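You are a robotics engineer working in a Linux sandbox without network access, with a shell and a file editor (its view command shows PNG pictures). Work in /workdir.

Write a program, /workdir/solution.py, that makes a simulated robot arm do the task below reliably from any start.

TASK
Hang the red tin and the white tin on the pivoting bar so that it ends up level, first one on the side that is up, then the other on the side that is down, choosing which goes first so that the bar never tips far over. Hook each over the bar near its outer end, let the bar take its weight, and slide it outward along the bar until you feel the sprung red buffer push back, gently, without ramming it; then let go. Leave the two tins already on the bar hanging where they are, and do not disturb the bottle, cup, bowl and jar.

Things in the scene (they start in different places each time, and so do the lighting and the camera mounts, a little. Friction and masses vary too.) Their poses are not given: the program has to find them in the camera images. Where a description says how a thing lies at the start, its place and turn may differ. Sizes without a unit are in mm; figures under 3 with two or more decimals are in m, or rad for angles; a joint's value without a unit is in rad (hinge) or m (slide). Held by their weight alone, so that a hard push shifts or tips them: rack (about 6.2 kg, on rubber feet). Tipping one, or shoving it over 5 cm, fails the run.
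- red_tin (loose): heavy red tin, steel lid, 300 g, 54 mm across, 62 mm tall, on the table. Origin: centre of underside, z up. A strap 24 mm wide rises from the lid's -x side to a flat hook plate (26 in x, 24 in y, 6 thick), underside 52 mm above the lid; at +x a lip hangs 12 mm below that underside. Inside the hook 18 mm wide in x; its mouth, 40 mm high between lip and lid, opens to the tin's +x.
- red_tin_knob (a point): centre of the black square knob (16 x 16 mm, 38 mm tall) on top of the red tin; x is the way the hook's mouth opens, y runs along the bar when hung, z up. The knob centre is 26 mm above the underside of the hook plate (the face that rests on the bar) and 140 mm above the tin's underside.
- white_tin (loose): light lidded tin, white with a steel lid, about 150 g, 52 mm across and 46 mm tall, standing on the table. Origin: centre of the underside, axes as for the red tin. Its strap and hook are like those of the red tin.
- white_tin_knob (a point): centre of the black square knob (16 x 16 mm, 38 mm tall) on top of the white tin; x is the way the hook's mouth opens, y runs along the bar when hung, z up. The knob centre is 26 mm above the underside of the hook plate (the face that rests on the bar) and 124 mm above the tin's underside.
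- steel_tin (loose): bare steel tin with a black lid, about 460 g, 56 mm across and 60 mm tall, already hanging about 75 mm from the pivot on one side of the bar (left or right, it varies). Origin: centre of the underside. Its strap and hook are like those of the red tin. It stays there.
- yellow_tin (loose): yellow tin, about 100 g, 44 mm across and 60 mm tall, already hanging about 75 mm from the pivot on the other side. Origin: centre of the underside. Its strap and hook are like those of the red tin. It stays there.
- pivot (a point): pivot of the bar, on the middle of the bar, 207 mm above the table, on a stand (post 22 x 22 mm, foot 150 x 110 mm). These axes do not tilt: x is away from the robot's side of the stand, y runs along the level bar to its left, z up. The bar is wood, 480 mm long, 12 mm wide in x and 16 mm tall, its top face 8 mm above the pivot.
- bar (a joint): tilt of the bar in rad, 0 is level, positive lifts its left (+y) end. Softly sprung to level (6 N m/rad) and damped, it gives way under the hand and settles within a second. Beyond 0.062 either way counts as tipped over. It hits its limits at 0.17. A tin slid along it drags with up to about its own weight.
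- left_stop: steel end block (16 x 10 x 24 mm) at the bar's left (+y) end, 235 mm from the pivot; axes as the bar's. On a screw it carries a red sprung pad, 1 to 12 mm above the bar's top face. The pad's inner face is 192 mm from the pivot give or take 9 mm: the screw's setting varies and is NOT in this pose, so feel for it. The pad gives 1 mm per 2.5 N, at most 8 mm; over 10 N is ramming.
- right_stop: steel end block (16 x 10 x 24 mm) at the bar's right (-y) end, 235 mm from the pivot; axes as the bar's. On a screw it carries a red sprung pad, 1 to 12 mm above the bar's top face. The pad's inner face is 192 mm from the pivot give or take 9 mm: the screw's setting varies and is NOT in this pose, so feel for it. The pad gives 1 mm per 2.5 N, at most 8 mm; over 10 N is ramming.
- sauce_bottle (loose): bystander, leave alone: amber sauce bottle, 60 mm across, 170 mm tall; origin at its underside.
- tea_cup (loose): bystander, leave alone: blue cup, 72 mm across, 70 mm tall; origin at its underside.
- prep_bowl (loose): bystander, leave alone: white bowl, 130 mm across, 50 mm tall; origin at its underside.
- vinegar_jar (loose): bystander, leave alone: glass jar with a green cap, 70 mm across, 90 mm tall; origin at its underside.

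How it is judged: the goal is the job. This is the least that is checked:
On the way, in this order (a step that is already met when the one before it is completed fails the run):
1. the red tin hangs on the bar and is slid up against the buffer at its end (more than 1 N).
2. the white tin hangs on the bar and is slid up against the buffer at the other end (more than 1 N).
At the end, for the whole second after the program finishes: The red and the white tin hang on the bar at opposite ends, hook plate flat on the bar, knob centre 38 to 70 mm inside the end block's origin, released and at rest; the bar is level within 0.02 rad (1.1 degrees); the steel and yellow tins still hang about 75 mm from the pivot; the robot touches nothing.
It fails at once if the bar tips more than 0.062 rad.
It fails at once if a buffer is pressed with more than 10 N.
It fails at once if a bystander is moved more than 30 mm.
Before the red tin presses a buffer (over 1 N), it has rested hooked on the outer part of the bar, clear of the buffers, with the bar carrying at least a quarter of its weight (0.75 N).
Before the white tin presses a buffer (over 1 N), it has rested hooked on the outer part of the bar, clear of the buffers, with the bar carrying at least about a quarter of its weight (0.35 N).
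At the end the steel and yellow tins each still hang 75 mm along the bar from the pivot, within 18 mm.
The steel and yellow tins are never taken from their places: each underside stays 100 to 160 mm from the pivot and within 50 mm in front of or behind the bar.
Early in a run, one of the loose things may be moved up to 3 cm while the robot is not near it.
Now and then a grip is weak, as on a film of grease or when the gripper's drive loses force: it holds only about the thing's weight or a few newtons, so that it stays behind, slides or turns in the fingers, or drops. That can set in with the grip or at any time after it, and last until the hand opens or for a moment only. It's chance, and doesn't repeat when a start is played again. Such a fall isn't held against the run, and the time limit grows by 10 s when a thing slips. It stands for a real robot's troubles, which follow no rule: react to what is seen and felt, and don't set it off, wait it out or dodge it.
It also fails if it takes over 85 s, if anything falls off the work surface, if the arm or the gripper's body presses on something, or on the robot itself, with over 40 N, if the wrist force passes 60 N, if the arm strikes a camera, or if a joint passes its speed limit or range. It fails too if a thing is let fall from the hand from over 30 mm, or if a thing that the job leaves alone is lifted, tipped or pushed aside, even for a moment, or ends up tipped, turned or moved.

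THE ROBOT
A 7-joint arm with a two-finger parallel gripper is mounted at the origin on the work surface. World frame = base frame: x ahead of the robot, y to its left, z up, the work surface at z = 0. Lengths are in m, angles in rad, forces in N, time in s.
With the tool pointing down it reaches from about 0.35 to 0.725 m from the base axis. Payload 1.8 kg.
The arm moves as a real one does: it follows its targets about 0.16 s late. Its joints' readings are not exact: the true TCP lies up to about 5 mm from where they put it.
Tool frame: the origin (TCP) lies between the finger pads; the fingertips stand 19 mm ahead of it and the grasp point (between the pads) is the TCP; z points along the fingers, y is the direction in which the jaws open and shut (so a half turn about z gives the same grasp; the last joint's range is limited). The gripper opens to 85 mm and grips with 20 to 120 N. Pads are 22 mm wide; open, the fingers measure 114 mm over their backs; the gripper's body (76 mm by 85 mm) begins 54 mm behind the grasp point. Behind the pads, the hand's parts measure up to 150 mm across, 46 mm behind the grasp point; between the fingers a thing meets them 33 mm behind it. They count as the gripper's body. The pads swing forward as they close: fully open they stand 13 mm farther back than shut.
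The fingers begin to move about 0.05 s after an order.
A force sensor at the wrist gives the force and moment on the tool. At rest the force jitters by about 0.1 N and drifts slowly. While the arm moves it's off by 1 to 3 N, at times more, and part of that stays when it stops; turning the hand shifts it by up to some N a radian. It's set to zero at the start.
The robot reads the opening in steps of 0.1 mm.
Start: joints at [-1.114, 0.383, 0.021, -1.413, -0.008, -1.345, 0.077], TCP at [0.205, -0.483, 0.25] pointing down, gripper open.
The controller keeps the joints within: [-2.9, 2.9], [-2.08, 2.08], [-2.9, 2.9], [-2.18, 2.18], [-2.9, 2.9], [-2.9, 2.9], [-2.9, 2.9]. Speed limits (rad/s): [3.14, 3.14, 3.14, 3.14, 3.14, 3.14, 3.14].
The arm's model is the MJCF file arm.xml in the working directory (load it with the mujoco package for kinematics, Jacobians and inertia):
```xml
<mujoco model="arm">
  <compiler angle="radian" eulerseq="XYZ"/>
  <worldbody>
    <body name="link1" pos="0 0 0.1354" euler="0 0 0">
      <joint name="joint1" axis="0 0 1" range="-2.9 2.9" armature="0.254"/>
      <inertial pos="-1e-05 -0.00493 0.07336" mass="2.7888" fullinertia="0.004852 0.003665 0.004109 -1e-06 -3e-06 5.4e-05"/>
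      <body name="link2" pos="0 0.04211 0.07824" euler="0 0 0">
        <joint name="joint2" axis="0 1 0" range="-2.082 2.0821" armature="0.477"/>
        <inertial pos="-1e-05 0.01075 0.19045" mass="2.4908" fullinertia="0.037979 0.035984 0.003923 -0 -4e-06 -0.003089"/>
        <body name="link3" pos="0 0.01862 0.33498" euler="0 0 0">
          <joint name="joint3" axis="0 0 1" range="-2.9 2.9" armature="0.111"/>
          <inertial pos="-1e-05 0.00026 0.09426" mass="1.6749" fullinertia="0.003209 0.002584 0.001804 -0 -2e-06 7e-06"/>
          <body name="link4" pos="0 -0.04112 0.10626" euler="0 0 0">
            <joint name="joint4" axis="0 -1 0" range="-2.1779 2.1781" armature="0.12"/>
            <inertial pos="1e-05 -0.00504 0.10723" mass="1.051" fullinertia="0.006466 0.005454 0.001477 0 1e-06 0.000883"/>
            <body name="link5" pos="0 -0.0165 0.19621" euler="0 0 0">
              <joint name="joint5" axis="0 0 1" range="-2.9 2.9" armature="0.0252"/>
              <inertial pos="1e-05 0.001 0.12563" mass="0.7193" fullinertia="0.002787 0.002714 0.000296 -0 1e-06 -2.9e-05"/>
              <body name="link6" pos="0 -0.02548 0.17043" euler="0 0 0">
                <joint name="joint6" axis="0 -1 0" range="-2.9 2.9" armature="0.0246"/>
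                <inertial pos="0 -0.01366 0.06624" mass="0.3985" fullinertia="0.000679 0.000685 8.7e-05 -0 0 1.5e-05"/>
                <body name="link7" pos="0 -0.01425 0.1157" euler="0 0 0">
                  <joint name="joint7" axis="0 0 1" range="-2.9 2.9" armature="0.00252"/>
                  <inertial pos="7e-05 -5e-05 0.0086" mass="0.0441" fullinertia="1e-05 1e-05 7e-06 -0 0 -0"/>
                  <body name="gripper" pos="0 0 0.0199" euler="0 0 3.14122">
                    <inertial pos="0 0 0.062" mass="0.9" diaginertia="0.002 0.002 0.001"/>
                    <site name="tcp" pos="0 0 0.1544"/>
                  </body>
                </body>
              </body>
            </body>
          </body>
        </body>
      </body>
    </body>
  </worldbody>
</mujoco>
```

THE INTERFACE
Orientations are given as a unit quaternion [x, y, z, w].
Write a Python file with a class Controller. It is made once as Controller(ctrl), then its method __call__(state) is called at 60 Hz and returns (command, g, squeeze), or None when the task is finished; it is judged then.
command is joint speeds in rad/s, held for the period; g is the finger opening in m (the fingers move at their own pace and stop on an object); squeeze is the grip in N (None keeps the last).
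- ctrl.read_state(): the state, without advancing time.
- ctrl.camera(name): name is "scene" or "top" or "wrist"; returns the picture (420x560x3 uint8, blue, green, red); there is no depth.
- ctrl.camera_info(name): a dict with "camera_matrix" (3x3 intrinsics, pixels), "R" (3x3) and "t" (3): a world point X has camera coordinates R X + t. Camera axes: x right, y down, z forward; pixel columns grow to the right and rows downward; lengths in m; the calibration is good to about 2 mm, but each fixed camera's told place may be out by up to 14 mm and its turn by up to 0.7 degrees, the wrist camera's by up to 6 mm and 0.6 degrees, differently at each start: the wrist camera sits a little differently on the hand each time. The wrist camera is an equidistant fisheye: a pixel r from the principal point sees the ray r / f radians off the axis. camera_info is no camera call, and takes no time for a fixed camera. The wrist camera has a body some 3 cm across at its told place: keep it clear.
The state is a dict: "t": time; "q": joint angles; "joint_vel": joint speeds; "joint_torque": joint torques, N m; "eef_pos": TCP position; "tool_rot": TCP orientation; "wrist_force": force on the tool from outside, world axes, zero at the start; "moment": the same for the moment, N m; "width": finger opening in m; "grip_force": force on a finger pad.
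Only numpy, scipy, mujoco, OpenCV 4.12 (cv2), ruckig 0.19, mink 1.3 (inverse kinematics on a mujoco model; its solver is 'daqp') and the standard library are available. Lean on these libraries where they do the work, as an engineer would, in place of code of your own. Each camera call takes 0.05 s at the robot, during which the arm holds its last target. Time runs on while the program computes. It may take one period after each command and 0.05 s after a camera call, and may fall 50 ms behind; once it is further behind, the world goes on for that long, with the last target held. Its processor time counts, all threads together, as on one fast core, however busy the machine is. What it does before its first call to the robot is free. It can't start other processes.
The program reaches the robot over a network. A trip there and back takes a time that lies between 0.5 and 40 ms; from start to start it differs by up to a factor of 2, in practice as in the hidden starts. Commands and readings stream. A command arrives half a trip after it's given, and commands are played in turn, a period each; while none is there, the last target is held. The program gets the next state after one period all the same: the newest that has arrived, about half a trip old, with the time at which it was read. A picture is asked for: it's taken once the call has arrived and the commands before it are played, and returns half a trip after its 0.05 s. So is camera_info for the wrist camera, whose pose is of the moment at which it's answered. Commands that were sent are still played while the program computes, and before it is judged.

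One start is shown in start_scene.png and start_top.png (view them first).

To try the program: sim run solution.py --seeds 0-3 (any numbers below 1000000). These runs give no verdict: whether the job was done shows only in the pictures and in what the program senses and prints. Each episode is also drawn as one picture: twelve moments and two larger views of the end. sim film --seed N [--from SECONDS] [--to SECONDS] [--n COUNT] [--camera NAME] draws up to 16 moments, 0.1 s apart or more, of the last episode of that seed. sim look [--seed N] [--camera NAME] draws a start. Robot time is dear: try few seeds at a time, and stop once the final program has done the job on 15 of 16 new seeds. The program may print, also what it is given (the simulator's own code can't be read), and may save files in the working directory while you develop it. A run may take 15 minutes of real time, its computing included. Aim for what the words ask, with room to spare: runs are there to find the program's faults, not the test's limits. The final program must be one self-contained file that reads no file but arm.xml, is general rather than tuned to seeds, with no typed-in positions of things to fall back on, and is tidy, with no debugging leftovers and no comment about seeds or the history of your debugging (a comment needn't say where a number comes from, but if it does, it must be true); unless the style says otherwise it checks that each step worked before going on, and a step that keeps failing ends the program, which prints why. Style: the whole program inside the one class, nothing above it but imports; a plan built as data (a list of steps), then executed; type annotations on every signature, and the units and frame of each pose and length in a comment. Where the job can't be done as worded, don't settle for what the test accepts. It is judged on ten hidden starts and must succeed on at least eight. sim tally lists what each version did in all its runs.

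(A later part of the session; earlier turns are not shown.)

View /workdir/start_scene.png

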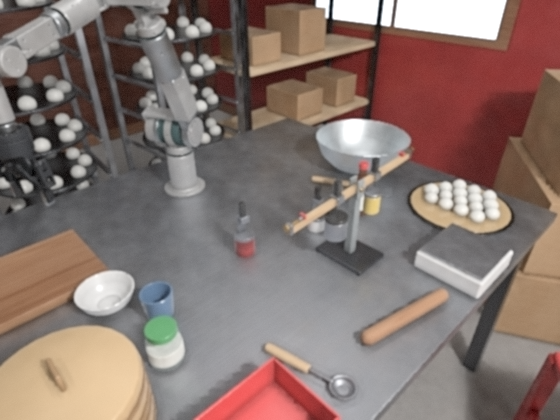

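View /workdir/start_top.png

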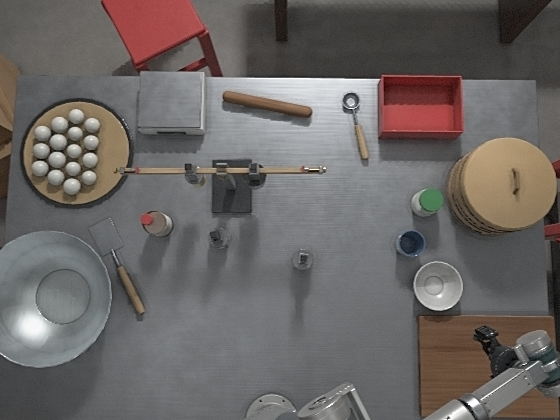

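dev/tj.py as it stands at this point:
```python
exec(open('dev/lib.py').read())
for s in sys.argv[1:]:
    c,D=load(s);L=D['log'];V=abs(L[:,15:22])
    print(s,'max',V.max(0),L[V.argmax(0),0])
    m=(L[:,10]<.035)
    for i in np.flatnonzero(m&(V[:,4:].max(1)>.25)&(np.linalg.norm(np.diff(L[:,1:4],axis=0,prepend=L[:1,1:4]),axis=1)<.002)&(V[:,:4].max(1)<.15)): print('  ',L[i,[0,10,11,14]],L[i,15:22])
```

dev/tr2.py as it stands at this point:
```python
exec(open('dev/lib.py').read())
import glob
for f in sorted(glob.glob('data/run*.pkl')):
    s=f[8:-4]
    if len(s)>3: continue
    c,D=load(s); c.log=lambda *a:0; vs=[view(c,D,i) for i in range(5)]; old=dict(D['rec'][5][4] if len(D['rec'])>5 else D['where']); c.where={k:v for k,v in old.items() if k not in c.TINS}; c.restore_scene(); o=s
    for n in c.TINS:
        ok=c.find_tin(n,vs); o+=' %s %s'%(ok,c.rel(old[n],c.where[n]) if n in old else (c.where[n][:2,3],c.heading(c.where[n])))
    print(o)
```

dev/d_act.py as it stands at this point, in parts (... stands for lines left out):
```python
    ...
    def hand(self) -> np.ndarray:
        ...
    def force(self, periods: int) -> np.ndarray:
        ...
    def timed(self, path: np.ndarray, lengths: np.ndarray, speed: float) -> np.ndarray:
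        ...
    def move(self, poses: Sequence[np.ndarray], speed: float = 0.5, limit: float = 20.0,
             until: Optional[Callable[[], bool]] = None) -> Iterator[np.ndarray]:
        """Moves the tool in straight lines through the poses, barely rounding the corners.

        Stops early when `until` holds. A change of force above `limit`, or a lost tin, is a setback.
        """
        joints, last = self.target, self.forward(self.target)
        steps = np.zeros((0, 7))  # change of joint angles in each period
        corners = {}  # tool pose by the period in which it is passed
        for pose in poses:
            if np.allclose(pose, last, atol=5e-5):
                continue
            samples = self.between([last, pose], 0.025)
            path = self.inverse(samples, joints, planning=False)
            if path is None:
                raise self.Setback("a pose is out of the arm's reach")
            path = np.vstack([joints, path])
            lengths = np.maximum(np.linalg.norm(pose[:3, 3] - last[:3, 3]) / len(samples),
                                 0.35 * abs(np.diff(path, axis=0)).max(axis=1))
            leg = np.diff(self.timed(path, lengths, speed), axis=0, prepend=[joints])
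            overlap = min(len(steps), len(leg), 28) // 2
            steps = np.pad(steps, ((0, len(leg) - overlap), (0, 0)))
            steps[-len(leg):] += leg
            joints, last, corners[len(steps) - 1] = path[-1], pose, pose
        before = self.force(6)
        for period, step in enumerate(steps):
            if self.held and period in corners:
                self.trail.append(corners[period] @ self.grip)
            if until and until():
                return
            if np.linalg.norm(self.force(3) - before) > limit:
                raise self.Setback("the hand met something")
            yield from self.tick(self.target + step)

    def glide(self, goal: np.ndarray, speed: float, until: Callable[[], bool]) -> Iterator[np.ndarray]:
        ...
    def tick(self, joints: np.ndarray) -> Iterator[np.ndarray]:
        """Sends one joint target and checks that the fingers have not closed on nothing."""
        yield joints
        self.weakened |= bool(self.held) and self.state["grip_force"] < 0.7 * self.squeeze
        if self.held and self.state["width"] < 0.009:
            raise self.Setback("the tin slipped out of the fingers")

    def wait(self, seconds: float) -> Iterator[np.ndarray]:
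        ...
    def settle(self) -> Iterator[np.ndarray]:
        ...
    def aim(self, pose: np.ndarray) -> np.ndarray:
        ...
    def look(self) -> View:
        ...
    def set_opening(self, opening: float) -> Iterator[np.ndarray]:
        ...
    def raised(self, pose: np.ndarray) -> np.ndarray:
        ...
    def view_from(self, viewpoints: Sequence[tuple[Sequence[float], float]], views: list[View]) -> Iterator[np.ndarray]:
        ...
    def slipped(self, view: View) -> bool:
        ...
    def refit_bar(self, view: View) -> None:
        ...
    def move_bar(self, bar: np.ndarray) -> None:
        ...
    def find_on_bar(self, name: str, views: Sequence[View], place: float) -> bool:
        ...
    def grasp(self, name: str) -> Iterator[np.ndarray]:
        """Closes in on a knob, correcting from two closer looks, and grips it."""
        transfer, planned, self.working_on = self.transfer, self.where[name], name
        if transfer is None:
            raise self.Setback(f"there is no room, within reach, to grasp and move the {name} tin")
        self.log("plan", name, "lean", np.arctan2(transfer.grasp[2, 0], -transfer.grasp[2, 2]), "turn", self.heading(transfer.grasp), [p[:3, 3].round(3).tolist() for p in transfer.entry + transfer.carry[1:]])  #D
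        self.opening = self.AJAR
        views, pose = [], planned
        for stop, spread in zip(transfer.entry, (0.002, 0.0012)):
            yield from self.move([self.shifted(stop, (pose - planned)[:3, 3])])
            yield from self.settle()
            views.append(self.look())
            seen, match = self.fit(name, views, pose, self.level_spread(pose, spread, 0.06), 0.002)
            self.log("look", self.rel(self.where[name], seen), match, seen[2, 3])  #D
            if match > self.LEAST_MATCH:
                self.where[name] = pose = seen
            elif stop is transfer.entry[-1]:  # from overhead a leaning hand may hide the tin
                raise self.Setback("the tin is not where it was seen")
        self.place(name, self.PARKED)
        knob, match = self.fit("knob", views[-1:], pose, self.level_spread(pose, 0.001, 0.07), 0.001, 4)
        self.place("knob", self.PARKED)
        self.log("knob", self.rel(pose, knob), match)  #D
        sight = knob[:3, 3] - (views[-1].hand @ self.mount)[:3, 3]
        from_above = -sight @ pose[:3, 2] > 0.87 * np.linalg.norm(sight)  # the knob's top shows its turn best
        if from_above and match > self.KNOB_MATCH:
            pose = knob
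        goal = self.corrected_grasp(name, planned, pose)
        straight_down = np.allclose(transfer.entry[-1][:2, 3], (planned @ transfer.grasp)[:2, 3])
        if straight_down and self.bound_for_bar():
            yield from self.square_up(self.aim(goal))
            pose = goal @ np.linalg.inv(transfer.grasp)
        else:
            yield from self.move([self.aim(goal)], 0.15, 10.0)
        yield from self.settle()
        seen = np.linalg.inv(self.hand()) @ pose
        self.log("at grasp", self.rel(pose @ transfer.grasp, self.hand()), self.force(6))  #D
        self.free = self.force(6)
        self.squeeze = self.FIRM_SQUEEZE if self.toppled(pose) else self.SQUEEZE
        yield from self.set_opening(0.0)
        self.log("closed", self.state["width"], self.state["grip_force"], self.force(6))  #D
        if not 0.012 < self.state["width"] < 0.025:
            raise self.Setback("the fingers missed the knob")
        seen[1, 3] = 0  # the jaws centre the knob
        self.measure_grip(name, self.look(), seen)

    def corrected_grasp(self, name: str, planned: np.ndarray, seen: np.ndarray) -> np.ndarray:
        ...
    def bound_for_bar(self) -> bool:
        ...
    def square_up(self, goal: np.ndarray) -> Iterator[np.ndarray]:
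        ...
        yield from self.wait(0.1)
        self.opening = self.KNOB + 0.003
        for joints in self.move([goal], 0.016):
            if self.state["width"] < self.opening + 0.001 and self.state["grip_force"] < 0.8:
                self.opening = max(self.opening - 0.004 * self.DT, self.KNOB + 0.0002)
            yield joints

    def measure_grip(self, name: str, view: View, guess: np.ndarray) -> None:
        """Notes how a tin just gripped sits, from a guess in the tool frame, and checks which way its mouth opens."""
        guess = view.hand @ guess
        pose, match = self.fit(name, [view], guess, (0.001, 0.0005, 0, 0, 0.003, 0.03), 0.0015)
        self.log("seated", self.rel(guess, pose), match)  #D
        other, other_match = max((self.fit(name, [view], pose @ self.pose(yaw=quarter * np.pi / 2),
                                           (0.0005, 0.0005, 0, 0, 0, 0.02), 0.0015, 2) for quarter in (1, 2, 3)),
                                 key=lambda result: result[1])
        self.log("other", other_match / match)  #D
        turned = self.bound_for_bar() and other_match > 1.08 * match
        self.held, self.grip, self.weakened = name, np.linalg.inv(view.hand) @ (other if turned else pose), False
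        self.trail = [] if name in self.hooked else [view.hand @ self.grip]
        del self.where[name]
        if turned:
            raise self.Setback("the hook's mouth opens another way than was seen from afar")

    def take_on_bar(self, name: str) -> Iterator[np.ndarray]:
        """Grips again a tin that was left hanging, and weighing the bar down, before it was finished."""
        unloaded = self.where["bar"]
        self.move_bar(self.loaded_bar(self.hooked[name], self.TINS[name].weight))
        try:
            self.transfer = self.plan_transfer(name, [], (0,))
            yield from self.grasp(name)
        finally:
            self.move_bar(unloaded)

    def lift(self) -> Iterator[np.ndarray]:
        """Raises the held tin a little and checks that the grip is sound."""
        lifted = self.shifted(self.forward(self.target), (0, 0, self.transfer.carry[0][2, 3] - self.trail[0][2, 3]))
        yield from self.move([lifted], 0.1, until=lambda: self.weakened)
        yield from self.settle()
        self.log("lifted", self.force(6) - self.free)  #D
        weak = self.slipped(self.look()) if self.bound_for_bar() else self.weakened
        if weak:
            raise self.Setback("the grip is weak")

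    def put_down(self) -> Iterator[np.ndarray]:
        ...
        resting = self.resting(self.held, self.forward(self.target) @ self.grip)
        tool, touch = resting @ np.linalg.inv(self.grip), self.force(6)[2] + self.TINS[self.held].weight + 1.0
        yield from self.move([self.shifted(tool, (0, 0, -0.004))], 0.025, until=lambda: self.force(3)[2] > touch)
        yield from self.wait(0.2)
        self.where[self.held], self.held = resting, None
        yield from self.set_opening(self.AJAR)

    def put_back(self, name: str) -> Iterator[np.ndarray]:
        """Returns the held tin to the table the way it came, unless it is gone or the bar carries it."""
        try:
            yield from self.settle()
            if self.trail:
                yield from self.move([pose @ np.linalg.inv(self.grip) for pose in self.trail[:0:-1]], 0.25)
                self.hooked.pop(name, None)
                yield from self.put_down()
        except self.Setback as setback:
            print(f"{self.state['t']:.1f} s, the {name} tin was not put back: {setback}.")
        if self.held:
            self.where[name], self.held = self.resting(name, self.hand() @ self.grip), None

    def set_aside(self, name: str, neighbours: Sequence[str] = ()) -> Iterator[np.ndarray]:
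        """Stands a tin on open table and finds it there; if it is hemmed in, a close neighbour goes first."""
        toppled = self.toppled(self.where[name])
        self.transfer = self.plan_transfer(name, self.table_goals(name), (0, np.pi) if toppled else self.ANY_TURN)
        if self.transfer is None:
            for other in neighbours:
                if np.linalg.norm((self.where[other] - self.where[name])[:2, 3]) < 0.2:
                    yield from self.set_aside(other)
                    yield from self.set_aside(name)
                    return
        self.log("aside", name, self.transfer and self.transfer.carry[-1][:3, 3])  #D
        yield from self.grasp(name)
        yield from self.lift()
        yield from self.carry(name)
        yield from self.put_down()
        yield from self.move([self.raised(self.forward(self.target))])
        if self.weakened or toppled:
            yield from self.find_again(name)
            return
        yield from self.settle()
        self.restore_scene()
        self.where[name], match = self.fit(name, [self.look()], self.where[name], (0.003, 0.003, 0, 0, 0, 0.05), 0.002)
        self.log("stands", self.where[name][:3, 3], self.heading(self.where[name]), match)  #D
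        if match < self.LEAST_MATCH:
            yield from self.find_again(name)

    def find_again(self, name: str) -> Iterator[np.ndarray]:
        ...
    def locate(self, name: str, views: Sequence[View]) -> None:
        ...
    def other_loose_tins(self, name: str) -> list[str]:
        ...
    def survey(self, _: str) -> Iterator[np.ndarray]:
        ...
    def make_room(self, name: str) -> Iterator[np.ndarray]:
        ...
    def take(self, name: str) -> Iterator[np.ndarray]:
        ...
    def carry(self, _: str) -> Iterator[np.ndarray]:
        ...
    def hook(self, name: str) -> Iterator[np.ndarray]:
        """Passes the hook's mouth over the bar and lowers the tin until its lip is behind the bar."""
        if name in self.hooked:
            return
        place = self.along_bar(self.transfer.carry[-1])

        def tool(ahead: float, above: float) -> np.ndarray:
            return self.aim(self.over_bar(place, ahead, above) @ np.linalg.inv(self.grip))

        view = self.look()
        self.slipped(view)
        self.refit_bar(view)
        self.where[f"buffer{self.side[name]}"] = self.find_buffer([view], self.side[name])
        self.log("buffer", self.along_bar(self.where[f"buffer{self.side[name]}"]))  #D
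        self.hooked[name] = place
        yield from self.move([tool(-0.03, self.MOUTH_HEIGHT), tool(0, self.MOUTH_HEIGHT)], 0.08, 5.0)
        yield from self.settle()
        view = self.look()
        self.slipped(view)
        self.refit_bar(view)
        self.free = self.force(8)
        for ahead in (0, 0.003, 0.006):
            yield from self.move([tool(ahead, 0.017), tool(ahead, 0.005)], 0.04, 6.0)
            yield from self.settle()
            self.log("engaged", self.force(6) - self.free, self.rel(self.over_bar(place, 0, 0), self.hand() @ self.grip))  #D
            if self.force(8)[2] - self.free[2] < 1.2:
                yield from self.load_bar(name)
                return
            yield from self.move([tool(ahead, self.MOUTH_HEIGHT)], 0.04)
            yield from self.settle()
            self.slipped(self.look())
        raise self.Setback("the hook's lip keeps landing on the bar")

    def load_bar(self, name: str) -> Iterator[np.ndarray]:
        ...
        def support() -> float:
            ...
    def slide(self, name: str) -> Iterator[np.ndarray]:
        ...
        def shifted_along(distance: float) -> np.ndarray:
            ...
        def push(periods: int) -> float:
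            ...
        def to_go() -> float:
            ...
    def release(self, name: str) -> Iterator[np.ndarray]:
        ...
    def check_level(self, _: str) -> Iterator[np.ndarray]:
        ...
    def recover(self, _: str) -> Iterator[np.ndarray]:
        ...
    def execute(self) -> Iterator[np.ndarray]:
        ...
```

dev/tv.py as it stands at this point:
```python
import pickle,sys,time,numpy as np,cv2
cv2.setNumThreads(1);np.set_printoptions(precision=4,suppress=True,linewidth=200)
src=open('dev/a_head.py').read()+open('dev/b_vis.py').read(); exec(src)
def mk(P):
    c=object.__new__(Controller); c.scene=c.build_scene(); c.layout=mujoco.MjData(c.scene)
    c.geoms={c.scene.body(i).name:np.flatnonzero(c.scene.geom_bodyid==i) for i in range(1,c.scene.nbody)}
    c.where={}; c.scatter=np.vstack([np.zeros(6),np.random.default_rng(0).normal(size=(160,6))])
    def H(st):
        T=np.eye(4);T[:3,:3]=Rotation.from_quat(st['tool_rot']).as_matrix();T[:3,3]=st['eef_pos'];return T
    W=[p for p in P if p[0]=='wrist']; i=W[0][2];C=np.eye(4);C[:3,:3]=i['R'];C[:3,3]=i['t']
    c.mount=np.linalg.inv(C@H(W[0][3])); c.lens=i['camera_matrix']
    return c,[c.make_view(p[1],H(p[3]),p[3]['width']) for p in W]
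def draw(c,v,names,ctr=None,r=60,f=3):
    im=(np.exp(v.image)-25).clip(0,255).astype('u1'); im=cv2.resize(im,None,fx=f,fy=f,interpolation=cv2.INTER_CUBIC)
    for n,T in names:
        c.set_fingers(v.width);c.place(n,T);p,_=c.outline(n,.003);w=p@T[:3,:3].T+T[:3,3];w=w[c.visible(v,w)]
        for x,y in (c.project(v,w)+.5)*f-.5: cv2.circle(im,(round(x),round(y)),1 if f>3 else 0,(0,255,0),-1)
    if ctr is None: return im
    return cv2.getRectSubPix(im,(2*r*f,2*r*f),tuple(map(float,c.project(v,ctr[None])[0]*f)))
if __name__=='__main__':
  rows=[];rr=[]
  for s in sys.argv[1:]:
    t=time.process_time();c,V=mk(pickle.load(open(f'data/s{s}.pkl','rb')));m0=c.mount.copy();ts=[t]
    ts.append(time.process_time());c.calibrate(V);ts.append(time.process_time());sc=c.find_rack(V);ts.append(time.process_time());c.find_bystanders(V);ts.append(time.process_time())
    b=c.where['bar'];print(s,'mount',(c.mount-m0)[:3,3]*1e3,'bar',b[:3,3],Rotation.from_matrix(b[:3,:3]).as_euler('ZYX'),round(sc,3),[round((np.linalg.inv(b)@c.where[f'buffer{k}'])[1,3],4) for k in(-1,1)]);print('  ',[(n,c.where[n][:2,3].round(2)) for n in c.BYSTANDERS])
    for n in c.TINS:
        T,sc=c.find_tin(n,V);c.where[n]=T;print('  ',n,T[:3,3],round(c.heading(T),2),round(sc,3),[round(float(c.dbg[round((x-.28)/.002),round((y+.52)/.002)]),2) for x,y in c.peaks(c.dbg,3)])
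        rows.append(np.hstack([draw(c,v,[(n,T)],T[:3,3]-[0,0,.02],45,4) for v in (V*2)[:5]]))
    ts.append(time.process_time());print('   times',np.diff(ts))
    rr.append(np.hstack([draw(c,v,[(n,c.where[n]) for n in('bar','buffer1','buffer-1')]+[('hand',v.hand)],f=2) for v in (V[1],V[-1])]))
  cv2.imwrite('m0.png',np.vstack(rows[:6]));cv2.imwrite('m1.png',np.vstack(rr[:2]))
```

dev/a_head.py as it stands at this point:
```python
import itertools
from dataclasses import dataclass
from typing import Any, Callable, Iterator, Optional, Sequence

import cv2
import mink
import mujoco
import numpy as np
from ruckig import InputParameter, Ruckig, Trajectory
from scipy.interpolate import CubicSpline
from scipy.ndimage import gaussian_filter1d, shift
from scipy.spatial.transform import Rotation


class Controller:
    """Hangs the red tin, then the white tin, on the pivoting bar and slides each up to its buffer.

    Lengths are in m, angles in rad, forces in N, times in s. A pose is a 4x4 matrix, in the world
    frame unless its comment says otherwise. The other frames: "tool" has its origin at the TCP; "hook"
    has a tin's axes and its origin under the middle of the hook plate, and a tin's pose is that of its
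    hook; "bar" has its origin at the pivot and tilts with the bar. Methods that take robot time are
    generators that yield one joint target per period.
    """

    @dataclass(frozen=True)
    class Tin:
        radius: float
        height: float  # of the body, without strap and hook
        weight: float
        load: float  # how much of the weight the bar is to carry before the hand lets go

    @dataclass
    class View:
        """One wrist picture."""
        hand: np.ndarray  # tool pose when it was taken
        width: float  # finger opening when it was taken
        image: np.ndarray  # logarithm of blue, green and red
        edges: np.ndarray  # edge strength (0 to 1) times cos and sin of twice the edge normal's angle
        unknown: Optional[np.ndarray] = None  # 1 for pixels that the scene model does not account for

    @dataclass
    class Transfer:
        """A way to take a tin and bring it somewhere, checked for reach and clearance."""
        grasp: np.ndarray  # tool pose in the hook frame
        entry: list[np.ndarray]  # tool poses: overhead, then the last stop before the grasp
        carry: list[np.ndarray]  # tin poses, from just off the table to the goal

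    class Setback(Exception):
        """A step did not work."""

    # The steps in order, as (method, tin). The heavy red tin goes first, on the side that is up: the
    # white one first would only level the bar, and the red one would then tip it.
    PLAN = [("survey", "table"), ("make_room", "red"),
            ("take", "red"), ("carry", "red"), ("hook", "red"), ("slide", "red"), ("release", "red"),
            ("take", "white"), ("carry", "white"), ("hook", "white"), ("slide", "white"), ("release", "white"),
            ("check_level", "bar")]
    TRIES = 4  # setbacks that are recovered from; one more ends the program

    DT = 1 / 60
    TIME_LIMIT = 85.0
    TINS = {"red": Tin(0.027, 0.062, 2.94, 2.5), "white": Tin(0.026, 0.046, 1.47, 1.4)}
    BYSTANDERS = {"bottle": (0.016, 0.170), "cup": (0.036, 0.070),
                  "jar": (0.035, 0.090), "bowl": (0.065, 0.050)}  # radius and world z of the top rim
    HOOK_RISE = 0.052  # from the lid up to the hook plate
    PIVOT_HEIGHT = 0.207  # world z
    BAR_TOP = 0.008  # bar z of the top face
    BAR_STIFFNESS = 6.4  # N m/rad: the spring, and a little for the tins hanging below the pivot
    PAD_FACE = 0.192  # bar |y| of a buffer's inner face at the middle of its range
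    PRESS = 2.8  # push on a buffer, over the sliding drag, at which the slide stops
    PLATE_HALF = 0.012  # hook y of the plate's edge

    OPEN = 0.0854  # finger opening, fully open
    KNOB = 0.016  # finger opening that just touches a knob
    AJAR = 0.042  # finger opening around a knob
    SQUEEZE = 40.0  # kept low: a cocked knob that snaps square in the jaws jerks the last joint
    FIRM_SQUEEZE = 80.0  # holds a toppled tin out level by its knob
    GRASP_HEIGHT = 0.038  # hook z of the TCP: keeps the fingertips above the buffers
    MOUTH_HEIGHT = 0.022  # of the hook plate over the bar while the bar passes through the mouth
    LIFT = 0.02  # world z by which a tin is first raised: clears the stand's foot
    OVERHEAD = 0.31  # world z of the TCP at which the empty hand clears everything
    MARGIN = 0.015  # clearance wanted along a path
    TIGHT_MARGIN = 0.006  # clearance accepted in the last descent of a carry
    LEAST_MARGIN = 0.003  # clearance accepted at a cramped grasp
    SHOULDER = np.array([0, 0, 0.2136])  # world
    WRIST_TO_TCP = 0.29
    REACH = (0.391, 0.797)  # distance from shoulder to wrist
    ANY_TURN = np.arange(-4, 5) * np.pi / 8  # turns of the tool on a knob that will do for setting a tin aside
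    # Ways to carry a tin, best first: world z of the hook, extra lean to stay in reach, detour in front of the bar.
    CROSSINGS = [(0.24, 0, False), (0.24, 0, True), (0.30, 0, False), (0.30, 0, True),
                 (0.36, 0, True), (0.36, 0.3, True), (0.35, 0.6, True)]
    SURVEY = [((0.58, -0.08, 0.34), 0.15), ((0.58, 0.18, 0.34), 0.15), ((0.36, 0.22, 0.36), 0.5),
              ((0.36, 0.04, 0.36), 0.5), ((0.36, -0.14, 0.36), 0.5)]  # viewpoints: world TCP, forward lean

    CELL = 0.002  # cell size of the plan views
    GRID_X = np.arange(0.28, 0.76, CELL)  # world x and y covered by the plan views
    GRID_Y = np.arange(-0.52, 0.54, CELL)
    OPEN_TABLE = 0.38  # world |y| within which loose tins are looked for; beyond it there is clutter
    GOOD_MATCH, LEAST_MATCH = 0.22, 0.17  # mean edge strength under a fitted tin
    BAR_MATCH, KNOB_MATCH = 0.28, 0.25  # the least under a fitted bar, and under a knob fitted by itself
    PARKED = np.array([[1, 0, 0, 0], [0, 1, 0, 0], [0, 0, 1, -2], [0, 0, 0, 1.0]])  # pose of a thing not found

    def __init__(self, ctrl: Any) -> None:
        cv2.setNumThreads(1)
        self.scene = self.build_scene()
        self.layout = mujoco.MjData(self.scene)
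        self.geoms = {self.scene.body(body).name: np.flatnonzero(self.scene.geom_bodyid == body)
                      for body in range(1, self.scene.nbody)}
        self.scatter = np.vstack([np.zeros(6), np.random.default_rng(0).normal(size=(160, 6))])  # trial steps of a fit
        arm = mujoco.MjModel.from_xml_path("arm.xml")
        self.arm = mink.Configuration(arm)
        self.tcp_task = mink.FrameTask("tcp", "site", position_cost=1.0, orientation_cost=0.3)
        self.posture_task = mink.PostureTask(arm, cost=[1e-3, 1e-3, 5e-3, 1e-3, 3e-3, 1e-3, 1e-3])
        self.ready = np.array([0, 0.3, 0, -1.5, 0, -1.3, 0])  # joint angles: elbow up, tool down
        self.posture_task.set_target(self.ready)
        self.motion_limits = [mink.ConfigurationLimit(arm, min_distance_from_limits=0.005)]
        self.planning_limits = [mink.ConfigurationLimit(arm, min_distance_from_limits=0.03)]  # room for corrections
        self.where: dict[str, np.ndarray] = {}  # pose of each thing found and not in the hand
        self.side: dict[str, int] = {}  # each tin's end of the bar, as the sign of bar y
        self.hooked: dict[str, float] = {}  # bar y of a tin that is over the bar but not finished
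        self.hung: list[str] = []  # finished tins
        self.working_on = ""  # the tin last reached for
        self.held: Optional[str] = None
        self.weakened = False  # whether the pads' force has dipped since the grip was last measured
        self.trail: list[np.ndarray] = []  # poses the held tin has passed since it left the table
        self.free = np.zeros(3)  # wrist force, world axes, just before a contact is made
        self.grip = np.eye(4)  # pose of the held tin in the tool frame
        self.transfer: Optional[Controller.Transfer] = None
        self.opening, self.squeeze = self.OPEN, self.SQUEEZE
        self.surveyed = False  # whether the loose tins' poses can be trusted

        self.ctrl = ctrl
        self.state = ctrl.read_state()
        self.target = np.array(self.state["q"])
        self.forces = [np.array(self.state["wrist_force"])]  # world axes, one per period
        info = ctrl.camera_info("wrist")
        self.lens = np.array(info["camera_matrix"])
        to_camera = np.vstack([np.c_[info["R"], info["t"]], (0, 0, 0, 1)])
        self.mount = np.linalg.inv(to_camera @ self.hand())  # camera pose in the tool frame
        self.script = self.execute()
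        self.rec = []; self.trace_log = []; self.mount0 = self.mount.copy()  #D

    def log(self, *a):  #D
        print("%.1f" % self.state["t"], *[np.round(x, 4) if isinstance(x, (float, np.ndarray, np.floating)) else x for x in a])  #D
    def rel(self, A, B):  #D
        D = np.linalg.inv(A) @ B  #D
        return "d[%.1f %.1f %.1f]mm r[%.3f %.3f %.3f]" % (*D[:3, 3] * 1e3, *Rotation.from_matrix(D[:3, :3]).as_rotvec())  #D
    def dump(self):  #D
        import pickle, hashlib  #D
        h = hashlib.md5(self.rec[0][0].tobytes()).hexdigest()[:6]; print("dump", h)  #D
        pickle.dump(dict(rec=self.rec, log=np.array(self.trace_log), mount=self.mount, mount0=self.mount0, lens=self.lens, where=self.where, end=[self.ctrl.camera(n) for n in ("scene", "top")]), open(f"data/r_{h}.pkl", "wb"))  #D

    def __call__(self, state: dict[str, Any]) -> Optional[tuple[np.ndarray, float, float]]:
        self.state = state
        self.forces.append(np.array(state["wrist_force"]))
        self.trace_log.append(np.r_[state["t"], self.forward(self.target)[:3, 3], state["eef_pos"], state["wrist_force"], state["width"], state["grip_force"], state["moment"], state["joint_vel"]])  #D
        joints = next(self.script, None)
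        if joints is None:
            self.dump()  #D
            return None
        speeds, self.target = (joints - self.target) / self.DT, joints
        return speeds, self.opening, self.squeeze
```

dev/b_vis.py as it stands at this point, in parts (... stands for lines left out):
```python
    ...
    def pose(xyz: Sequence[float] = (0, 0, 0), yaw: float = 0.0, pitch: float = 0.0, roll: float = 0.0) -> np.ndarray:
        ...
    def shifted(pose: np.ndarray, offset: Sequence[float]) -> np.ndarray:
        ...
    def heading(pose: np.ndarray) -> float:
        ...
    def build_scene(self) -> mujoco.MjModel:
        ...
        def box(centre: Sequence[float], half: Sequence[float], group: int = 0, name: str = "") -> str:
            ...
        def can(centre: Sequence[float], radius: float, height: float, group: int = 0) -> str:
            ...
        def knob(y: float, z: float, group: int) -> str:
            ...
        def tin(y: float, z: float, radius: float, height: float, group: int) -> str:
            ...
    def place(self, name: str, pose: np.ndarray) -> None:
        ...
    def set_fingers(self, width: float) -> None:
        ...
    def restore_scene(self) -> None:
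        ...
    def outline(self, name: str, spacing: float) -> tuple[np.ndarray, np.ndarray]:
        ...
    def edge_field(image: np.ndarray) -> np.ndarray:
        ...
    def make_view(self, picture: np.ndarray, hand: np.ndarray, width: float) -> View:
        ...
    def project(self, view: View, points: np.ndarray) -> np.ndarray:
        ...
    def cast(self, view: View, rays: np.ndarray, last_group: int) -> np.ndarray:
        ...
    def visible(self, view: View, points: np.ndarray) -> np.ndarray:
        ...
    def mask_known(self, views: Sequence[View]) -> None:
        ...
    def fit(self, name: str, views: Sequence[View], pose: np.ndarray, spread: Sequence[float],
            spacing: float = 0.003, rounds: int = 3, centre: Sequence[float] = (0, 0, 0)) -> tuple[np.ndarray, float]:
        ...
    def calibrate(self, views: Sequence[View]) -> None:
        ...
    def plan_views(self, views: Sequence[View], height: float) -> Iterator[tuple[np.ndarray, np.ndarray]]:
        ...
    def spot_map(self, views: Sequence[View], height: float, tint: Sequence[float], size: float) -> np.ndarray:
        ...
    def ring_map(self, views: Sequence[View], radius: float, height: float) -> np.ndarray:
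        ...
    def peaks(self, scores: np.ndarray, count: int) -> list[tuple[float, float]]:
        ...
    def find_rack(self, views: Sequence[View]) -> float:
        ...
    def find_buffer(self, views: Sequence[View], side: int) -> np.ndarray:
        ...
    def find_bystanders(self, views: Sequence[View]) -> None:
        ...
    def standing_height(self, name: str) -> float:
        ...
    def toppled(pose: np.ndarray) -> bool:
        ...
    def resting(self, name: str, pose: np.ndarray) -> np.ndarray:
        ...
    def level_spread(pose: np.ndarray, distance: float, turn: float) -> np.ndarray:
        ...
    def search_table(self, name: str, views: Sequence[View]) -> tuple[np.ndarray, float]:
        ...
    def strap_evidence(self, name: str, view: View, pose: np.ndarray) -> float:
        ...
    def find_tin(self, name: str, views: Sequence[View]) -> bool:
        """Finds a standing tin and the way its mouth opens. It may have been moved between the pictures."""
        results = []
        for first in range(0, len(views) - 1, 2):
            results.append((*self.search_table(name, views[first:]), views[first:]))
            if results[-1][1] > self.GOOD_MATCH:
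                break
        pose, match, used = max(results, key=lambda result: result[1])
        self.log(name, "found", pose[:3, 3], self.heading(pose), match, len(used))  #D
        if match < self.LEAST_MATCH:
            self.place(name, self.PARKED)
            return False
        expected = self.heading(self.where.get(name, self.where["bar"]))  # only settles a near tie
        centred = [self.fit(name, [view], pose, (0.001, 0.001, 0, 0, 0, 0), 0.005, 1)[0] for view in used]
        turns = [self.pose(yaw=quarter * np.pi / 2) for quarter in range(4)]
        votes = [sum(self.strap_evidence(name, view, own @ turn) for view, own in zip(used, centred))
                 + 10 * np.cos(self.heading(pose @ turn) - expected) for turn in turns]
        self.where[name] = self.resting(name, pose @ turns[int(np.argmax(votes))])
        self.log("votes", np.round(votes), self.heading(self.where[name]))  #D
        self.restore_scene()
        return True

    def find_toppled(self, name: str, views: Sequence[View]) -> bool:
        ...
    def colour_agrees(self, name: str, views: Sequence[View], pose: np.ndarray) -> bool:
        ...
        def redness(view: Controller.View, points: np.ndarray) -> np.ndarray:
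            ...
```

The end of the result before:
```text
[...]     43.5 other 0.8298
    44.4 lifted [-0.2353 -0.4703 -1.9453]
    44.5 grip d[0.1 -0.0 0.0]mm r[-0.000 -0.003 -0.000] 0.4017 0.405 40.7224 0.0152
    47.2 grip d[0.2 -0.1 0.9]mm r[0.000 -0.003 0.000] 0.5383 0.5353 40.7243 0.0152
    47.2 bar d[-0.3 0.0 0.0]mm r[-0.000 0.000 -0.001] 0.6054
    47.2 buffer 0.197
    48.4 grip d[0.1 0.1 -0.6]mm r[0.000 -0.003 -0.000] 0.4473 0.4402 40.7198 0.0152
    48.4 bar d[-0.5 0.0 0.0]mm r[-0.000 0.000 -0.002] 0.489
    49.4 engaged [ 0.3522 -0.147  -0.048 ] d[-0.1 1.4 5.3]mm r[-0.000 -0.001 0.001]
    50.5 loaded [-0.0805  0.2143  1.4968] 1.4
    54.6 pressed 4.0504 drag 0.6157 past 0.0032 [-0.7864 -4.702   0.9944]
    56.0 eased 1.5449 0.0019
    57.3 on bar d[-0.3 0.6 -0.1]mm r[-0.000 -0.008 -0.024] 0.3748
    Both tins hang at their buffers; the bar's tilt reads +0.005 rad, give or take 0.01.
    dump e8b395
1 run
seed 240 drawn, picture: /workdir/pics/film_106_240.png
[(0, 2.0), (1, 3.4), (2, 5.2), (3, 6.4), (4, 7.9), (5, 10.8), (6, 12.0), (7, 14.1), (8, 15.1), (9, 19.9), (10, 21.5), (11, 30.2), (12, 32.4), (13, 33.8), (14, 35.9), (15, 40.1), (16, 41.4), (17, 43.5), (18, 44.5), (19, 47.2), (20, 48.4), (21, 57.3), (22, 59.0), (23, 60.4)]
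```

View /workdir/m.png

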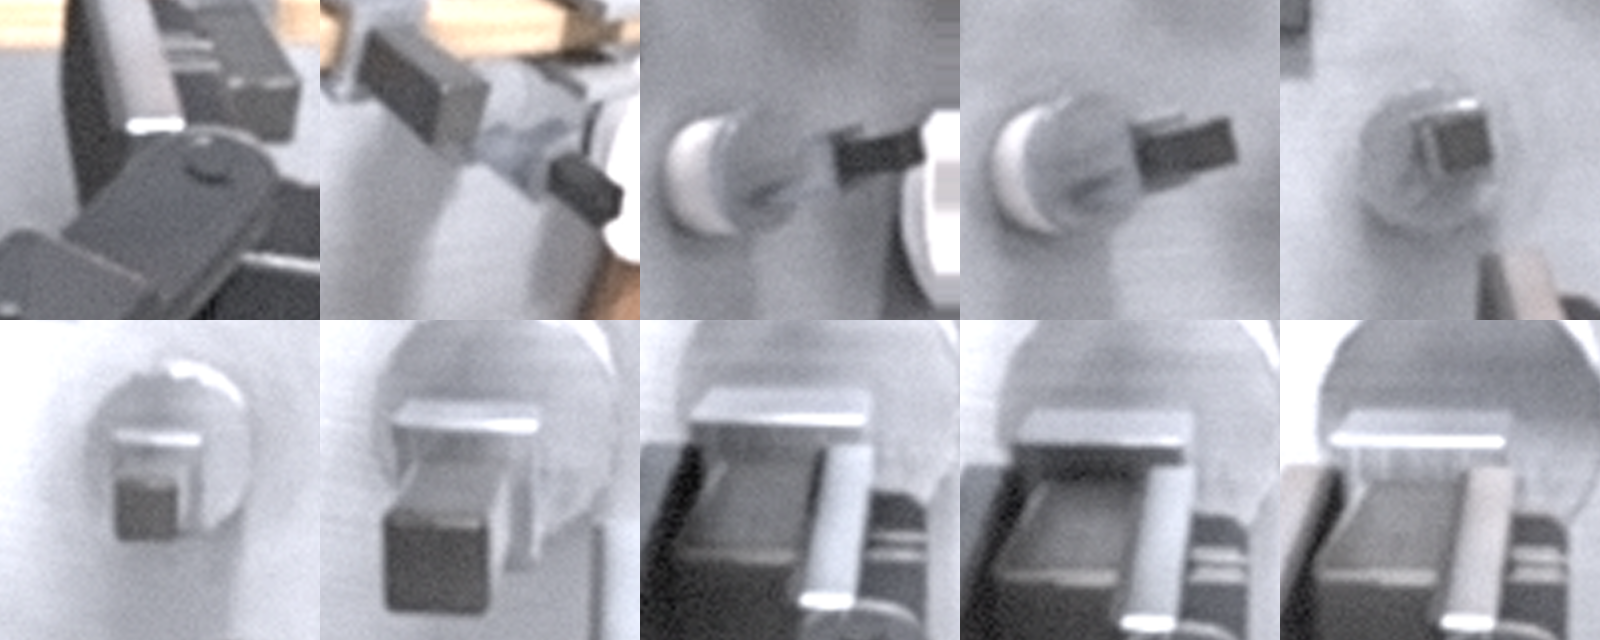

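```bash
cd /workdir; cat > dev/tm3.py <<'P'
exec(open('dev/lib.py').read())
import glob
T=[];W=[]
for f in sorted(glob.glob('data/run*.pkl')):
    s=f[8:-4]
    if len(s)>3: continue
    c,D=load(s); R=D['rec']
    for i in range(5,len(R)-4):
        if .03<R[i][2]<.05 and R[i+1][2]<.03 and R[i+1][5] is None and R[i+2][5] and R[i+3][5] and R[i+3][1][2,3]>.26:
            n=R[i+2][5]; vs=[view(c,D,j) for j in (i+1,i+2,i+3)]; turns=[c.pose(yaw=q*np.pi/2) for q in range(4)]
            for k in (0,1,3):
                g=np.linalg.inv(vs[0].hand)@c.fit(n,vs[:1],vs[0].hand@R[i+2][6]@turns[k],(.001,.0005,0,0,.003,.03),.0015)[0]
                M=np.array([[c.fit(n,[v],v.hand@g@t,(.0007,.0007,0,0,0,.02),.002,2)[1] for t in turns] for v in vs]); S=M.cumsum(0)
                (W if k else T).append(np.r_[M[:,1:].max(1)/M[:,0],S[1:,1:].max(1)/S[1:,0],int(s)])
T,W=np.array(T),np.array(W); print(len(T)); print('true: worst\n',np.sort(T[:,:5],0)[-4:].round(2)); print('wrong: worst\n',np.sort(W[:,:5],0)[:4].round(2))
P
python dev/tm3.py
```

```text
42
true: worst
 [[0.92 0.92 0.91 0.89 0.89]
 [0.92 0.96 0.92 0.91 0.9 ]
 [0.94 0.96 0.95 0.95 0.93]
 [1.03 0.97 1.03 0.99 1.  ]]
wrong: worst
 [[1.04 1.04 1.01 1.04 1.02]
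 [1.06 1.04 1.04 1.05 1.07]
 [1.1  1.05 1.1  1.1  1.1 ]
 [1.1  1.06 1.11 1.1  1.11]]
```

```bash
cd /workdir; python - <<'P'
exec(open('dev/ed.py').read())
s=open('dev/d_act.py').read()
a=s.index("    def measure_grip(");b=s.index("    def take_on_bar(")
s=s[:a]+'''    def check_mouth(self, view: View) -> None:
        """Adds a view of the held tin to the evidence on which way its mouth opens, and corrects that if need be."""
        if self.weakened:
            return
        pose, turns = view.hand @ self.grip, [self.pose(yaw=quarter * np.pi / 2) for quarter in range(4)]
        self.mouth_scores += [self.fit(self.held, [view], pose @ turn, (0.0007, 0.0007, 0, 0, 0, 0.02), 0.002, 2)[1]
                              for turn in turns]
        self.log("mouth", self.mouth_scores)  #D
        if self.mouth_scores.max() > self.mouth_scores[0] + 0.02:
            turn = turns[self.mouth_scores.argmax()]
            self.grip, self.trail = self.grip @ turn, [passed @ turn for passed in self.trail]
            raise self.Setback("the hook's mouth opens another way than was seen from afar")

'''+s[b:]
a=s.index("    def put_back(");b=s.index("    def set_aside(")
s=s[:a]+'''    def put_back(self, name: str) -> Iterator[np.ndarray]:
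        """Returns the held tin to the table the way it came, unless it is gone or the bar carries it."""
        trail, self.trail = self.trail, []
        try:
            yield from self.settle()
            while len(trail) > 1:
                yield from self.move([trail[-1] @ np.linalg.inv(self.grip)], 0.25)
                trail.pop()
            if trail:
                self.hooked.pop(name, None)
                yield from self.put_down()
        except self.Setback:
            if self.state["width"] > self.EMPTY:  # still in the fingers: keep hold for the next try
                self.trail = trail
                raise
        if self.held:
            self.where[name], self.held = self.resting(name, self.hand() @ self.grip), None

'''+s[b:]
open('dev/d_act.py','w').write(s)
edit('dev/d_act.py',[
('''        self.measure_grip(name, self.look(), seen)
''','''        view = self.look()
        pose, _ = self.fit(name, [view], view.hand @ seen, (0.001, 0.0005, 0, 0, 0.003, 0.03), 0.0015)
        self.log("seated", self.rel(view.hand @ seen, pose), _)  #D
        self.held, self.grip, self.weakened = name, np.linalg.inv(view.hand) @ pose, False
        self.trail, self.mouth_scores = [] if name in self.hooked else [pose], np.zeros(4)
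        del self.where[name]
        if self.bound_for_bar():
            self.check_mouth(view)
'''),
('''        weak = self.slipped(self.look()) if self.bound_for_bar() else self.weakened
''','''        weak = self.weakened
        if self.bound_for_bar():
            view = self.look()
            self.check_mouth(view)
            weak = self.slipped(view)
'''),
('''        view = self.look()
        self.slipped(view)
        self.refit_bar(view)
        self.where[f"buffer''','''        view = self.look()
        self.check_mouth(view)
        self.slipped(view)
        self.refit_bar(view)
        self.where[f"buffer'''),
("if self.held and period in corners:","if self.held and self.trail and period in corners:"),
("        before = self.force(6)\n        for period","        before, start = self.force(6), self.target\n        for period"),
("            if np.linalg.norm(self.force(3) - before) > limit:","            drift = 5.0 * abs(self.target - start).max()  # the reading shifts by some N per rad that the hand turns\n            if np.linalg.norm(self.force(3) - before) > limit + drift:"),
('self.state["width"] < 0.009','self.state["width"] <= self.EMPTY'),
])
edit('dev/a_head.py',[("    KNOB = 0.016 ","    EMPTY = 0.009  # finger opening that shows the knob is gone\n    KNOB = 0.016 "),
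("        self.transfer: Optional","        self.mouth_scores = np.zeros(4)  # summed matches of the held tin, as believed and at each further quarter turn\n        self.transfer: Optional")])
edit('dev/b_vis.py',[('''        expected = self.heading(self.where.get(name, self.where["bar"]))  # only settles a near tie
''','''        # A faint strap leaves the vote to the last known heading, or at first to the one that faces the bar.
        expected = self.heading(self.where.get(name, self.where["bar"]))
'''),("+ 10 * np.cos(self.heading(pose @ turn) - expected)","+ 20 * np.cos(self.heading(pose @ turn) - expected)")])
P
python dev/tr2.py | awk '{print}' | grep -vE "r\[0.000 0.000 -?0.0[0-9]+\] True d.*r\[0.000 0.000 -?0.0[0-9]+\]$"
cat dev/[a-d]_*.py dev/inject.py > dev/i1.py; cat >> dev/i1.py <<'P'
_wrap("hook","red",40,"fail"); _wrap("put_back","red",50,"fail")
_f = Controller.find_tin
def _find(self, name, views):
    ok = _f(self, name, views)
    if name == "white" and not hasattr(self, "once"):
        self.once = 1; self.where[name] = self.where[name] @ self.pose(yaw=np.pi/2)
    return ok
Controller.find_tin = _find
P
sim run dev/i1.py --seeds 247 | grep -vE " (buffer|eased|bar d|found|rel|mount|look|knob|at grasp|closed) ?" | cut -c1-150; sim tally | tail -1
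```

```text
221 True (array([ 0.5587, -0.1509]), -0.5999188280152175) True (array([0.4946, 0.1454]), 0.2931489074581268)
240 True d[0.0 0.0 0.0]mm r[0.000 0.000 0.000] True d[0.0 -0.0 0.0]mm r[0.000 0.000 -1.571]
seed 247: stopped at 85.00 s: out of time (85.0 s, 4.29 s of it while the program computed)
  peaks (forces smoothed over 0.04 s; joint_speed as a share of its limit): {'wrist_N': 4.75, 'joint_speed': 0.57}
  printed:
    7.9 votes [ 64.  18. -19.  19.] 0.085
    7.9 votes [115.  57.  -1.  73.] 0.3006
    7.9 plan red lean 0.2 turn -0.0 [[0.47, -0.145, 0.31], [0.47, -0.145, 0.195], [0.471, -0.145, 0.136], [0.471, -0.145, 0.239], [0.588, -0.23, 0.247
    13.8 seated d[-0.6 1.1 0.0]mm r[-0.000 -0.004 -0.086] 0.3778
    13.8 mouth [0.3931 0.2842 0.2903 0.3036]
    14.6 lifted [-0.2865 -0.0052 -3.6155]
    14.7 mouth [0.7731 0.5281 0.5795 0.5482]
    14.7 grip d[-0.9 0.6 -8.1]mm r[-0.000 -0.002 0.000] 0.3337 0.3855 40.5046 0.0151
    17.1 mouth [1.2045 0.844  0.9194 0.8733]
    17.1 grip d[-0.4 -0.4 -5.6]mm r[0.000 -0.008 -0.000] 0.4405 0.4607 40.4578 0.0151
    INJECT hook red fail 17.8417
    17.8 s, hook red: injected.
    INJECT put_back red fail 18.675
    18.7 s, recover red: injected.
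    27.3 votes [43.  1.  3. 18.] 0.9023
    27.3 votes [94. 82. 19. 48.] 0.3137
    27.3 aside red None
    27.3 s, take red: there is no room, within reach, to grasp and move the red tin.
    33.4 red toppled [ 0.4717 -0.2179  0.0304] 2.9819 roll -0.5264 0.3748
    33.4 aside red [ 0.49   -0.15    0.1365]
    33.4 plan red lean -1.2 turn 0.0 [[0.44, -0.213, 0.31], [0.44, -0.213, 0.079], [0.472, -0.218, 0.05], [0.472, -0.218, 0.269], [0.49, -0.15, 0.24],
    37.4 seated d[-0.7 -1.7 -0.0]mm r[-0.000 0.001 0.054] 0.252
    38.3 lifted [-0.3146 -0.0913 -2.9787]
    48.3 votes [ 30.  55.   8. -14.] 2.0074
    48.3 plan red lean 0.2 turn -0.0 [[0.489, -0.151, 0.31], [0.489, -0.151, 0.195], [0.489, -0.151, 0.136], [0.489, -0.151, 0.239], [0.586, -0.234, 0
    53.7 seated d[-1.8 -1.0 0.0]mm r[0.000 0.002 0.020] 0.3621
    53.7 mouth [0.3664 0.2926 0.3105 0.2929]
    54.8 lifted [-0.1619  0.4325 -3.8754]
    54.9 mouth [0.6419 0.5359 0.5469 0.5457]
    54.9 grip d[0.6 0.5 -5.1]mm r[0.000 0.000 0.000] 0.261 0.2938 40.0547 0.0151
    58.3 mouth [1.0748 0.8797 0.9035 0.9051]
    58.3 grip d[0.5 0.6 0.3]mm r[-0.000 -0.007 0.000] 0.4506 0.4492 40.0595 0.0151
    59.7 grip d[0.5 0.4 -0.4]mm r[0.000 -0.012 0.000] 0.3957 0.3892 40.049 0.0151
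    60.7 engaged [0.6047 0.0964 0.2883] d[0.2 0.2 5.3]mm r[-0.001 -0.001 0.000]
    62.2 loaded [0.8429 0.0574 3.1625] 2.5
    62.6 loaded [ 0.8621 -0.0497  3.1272] 2.5
    63.1 loaded [-0.0791  0.4974  2.3088] 2.5
    67.0 pressed 3.9018 drag 0.3774 past 0.0031 [-0.4408  4.3551  1.8067]
    69.7 plan white lean 0.2 turn -0.0 [[0.545, 0.081, 0.31], [0.545, 0.081, 0.179], [0.545, 0.081, 0.12], [0.545, 0.081, 0.239], [0.576, 0.097, 0.246
    74.7 seated d[0.4 -0.7 -0.0]mm r[0.000 0.004 -0.004] 0.3668
    74.7 mouth [0.366  0.3066 0.291  0.3152]
    75.6 lifted [ 0.0432  0.0782 -1.7135]
    75.6 mouth [0.738  0.6282 0.5964 0.6445]
    75.6 grip d[-0.5 0.4 -2.3]mm r[0.000 -0.007 -0.000] 0.3619 0.3696 40.6585 0.0151
    77.8 mouth [1.242  1.0168 0.9836 1.0455]
    77.8 grip d[-0.8 0.2 1.7]mm r[0.000 -0.008 -0.000] 0.5009 0.5226 40.6555 0.0151
    79.3 grip d[-0.2 -0.1 4.7]mm r[0.000 -0.014 0.000] 0.4436 0.454 40.6605 0.0151
    80.2 engaged [ 0.3927 -0.44    0.4994] d[-0.1 0.6 5.3]mm r[-0.000 -0.001 0.001]
    81.3 loaded [0.226  0.032  2.0446] 1.4
    81.8 loaded [ 0.2564 -0.0716  1.9431] 1.4
seed 247 drawn, picture: /workdir/pics/film_107_247.png
1 run
version 33, dev/i1.py: 1 runs, on seeds 247; peak wrist force 5 N, highest fall 110 mm, largest shift of a thing to be left alone 9 mm
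```

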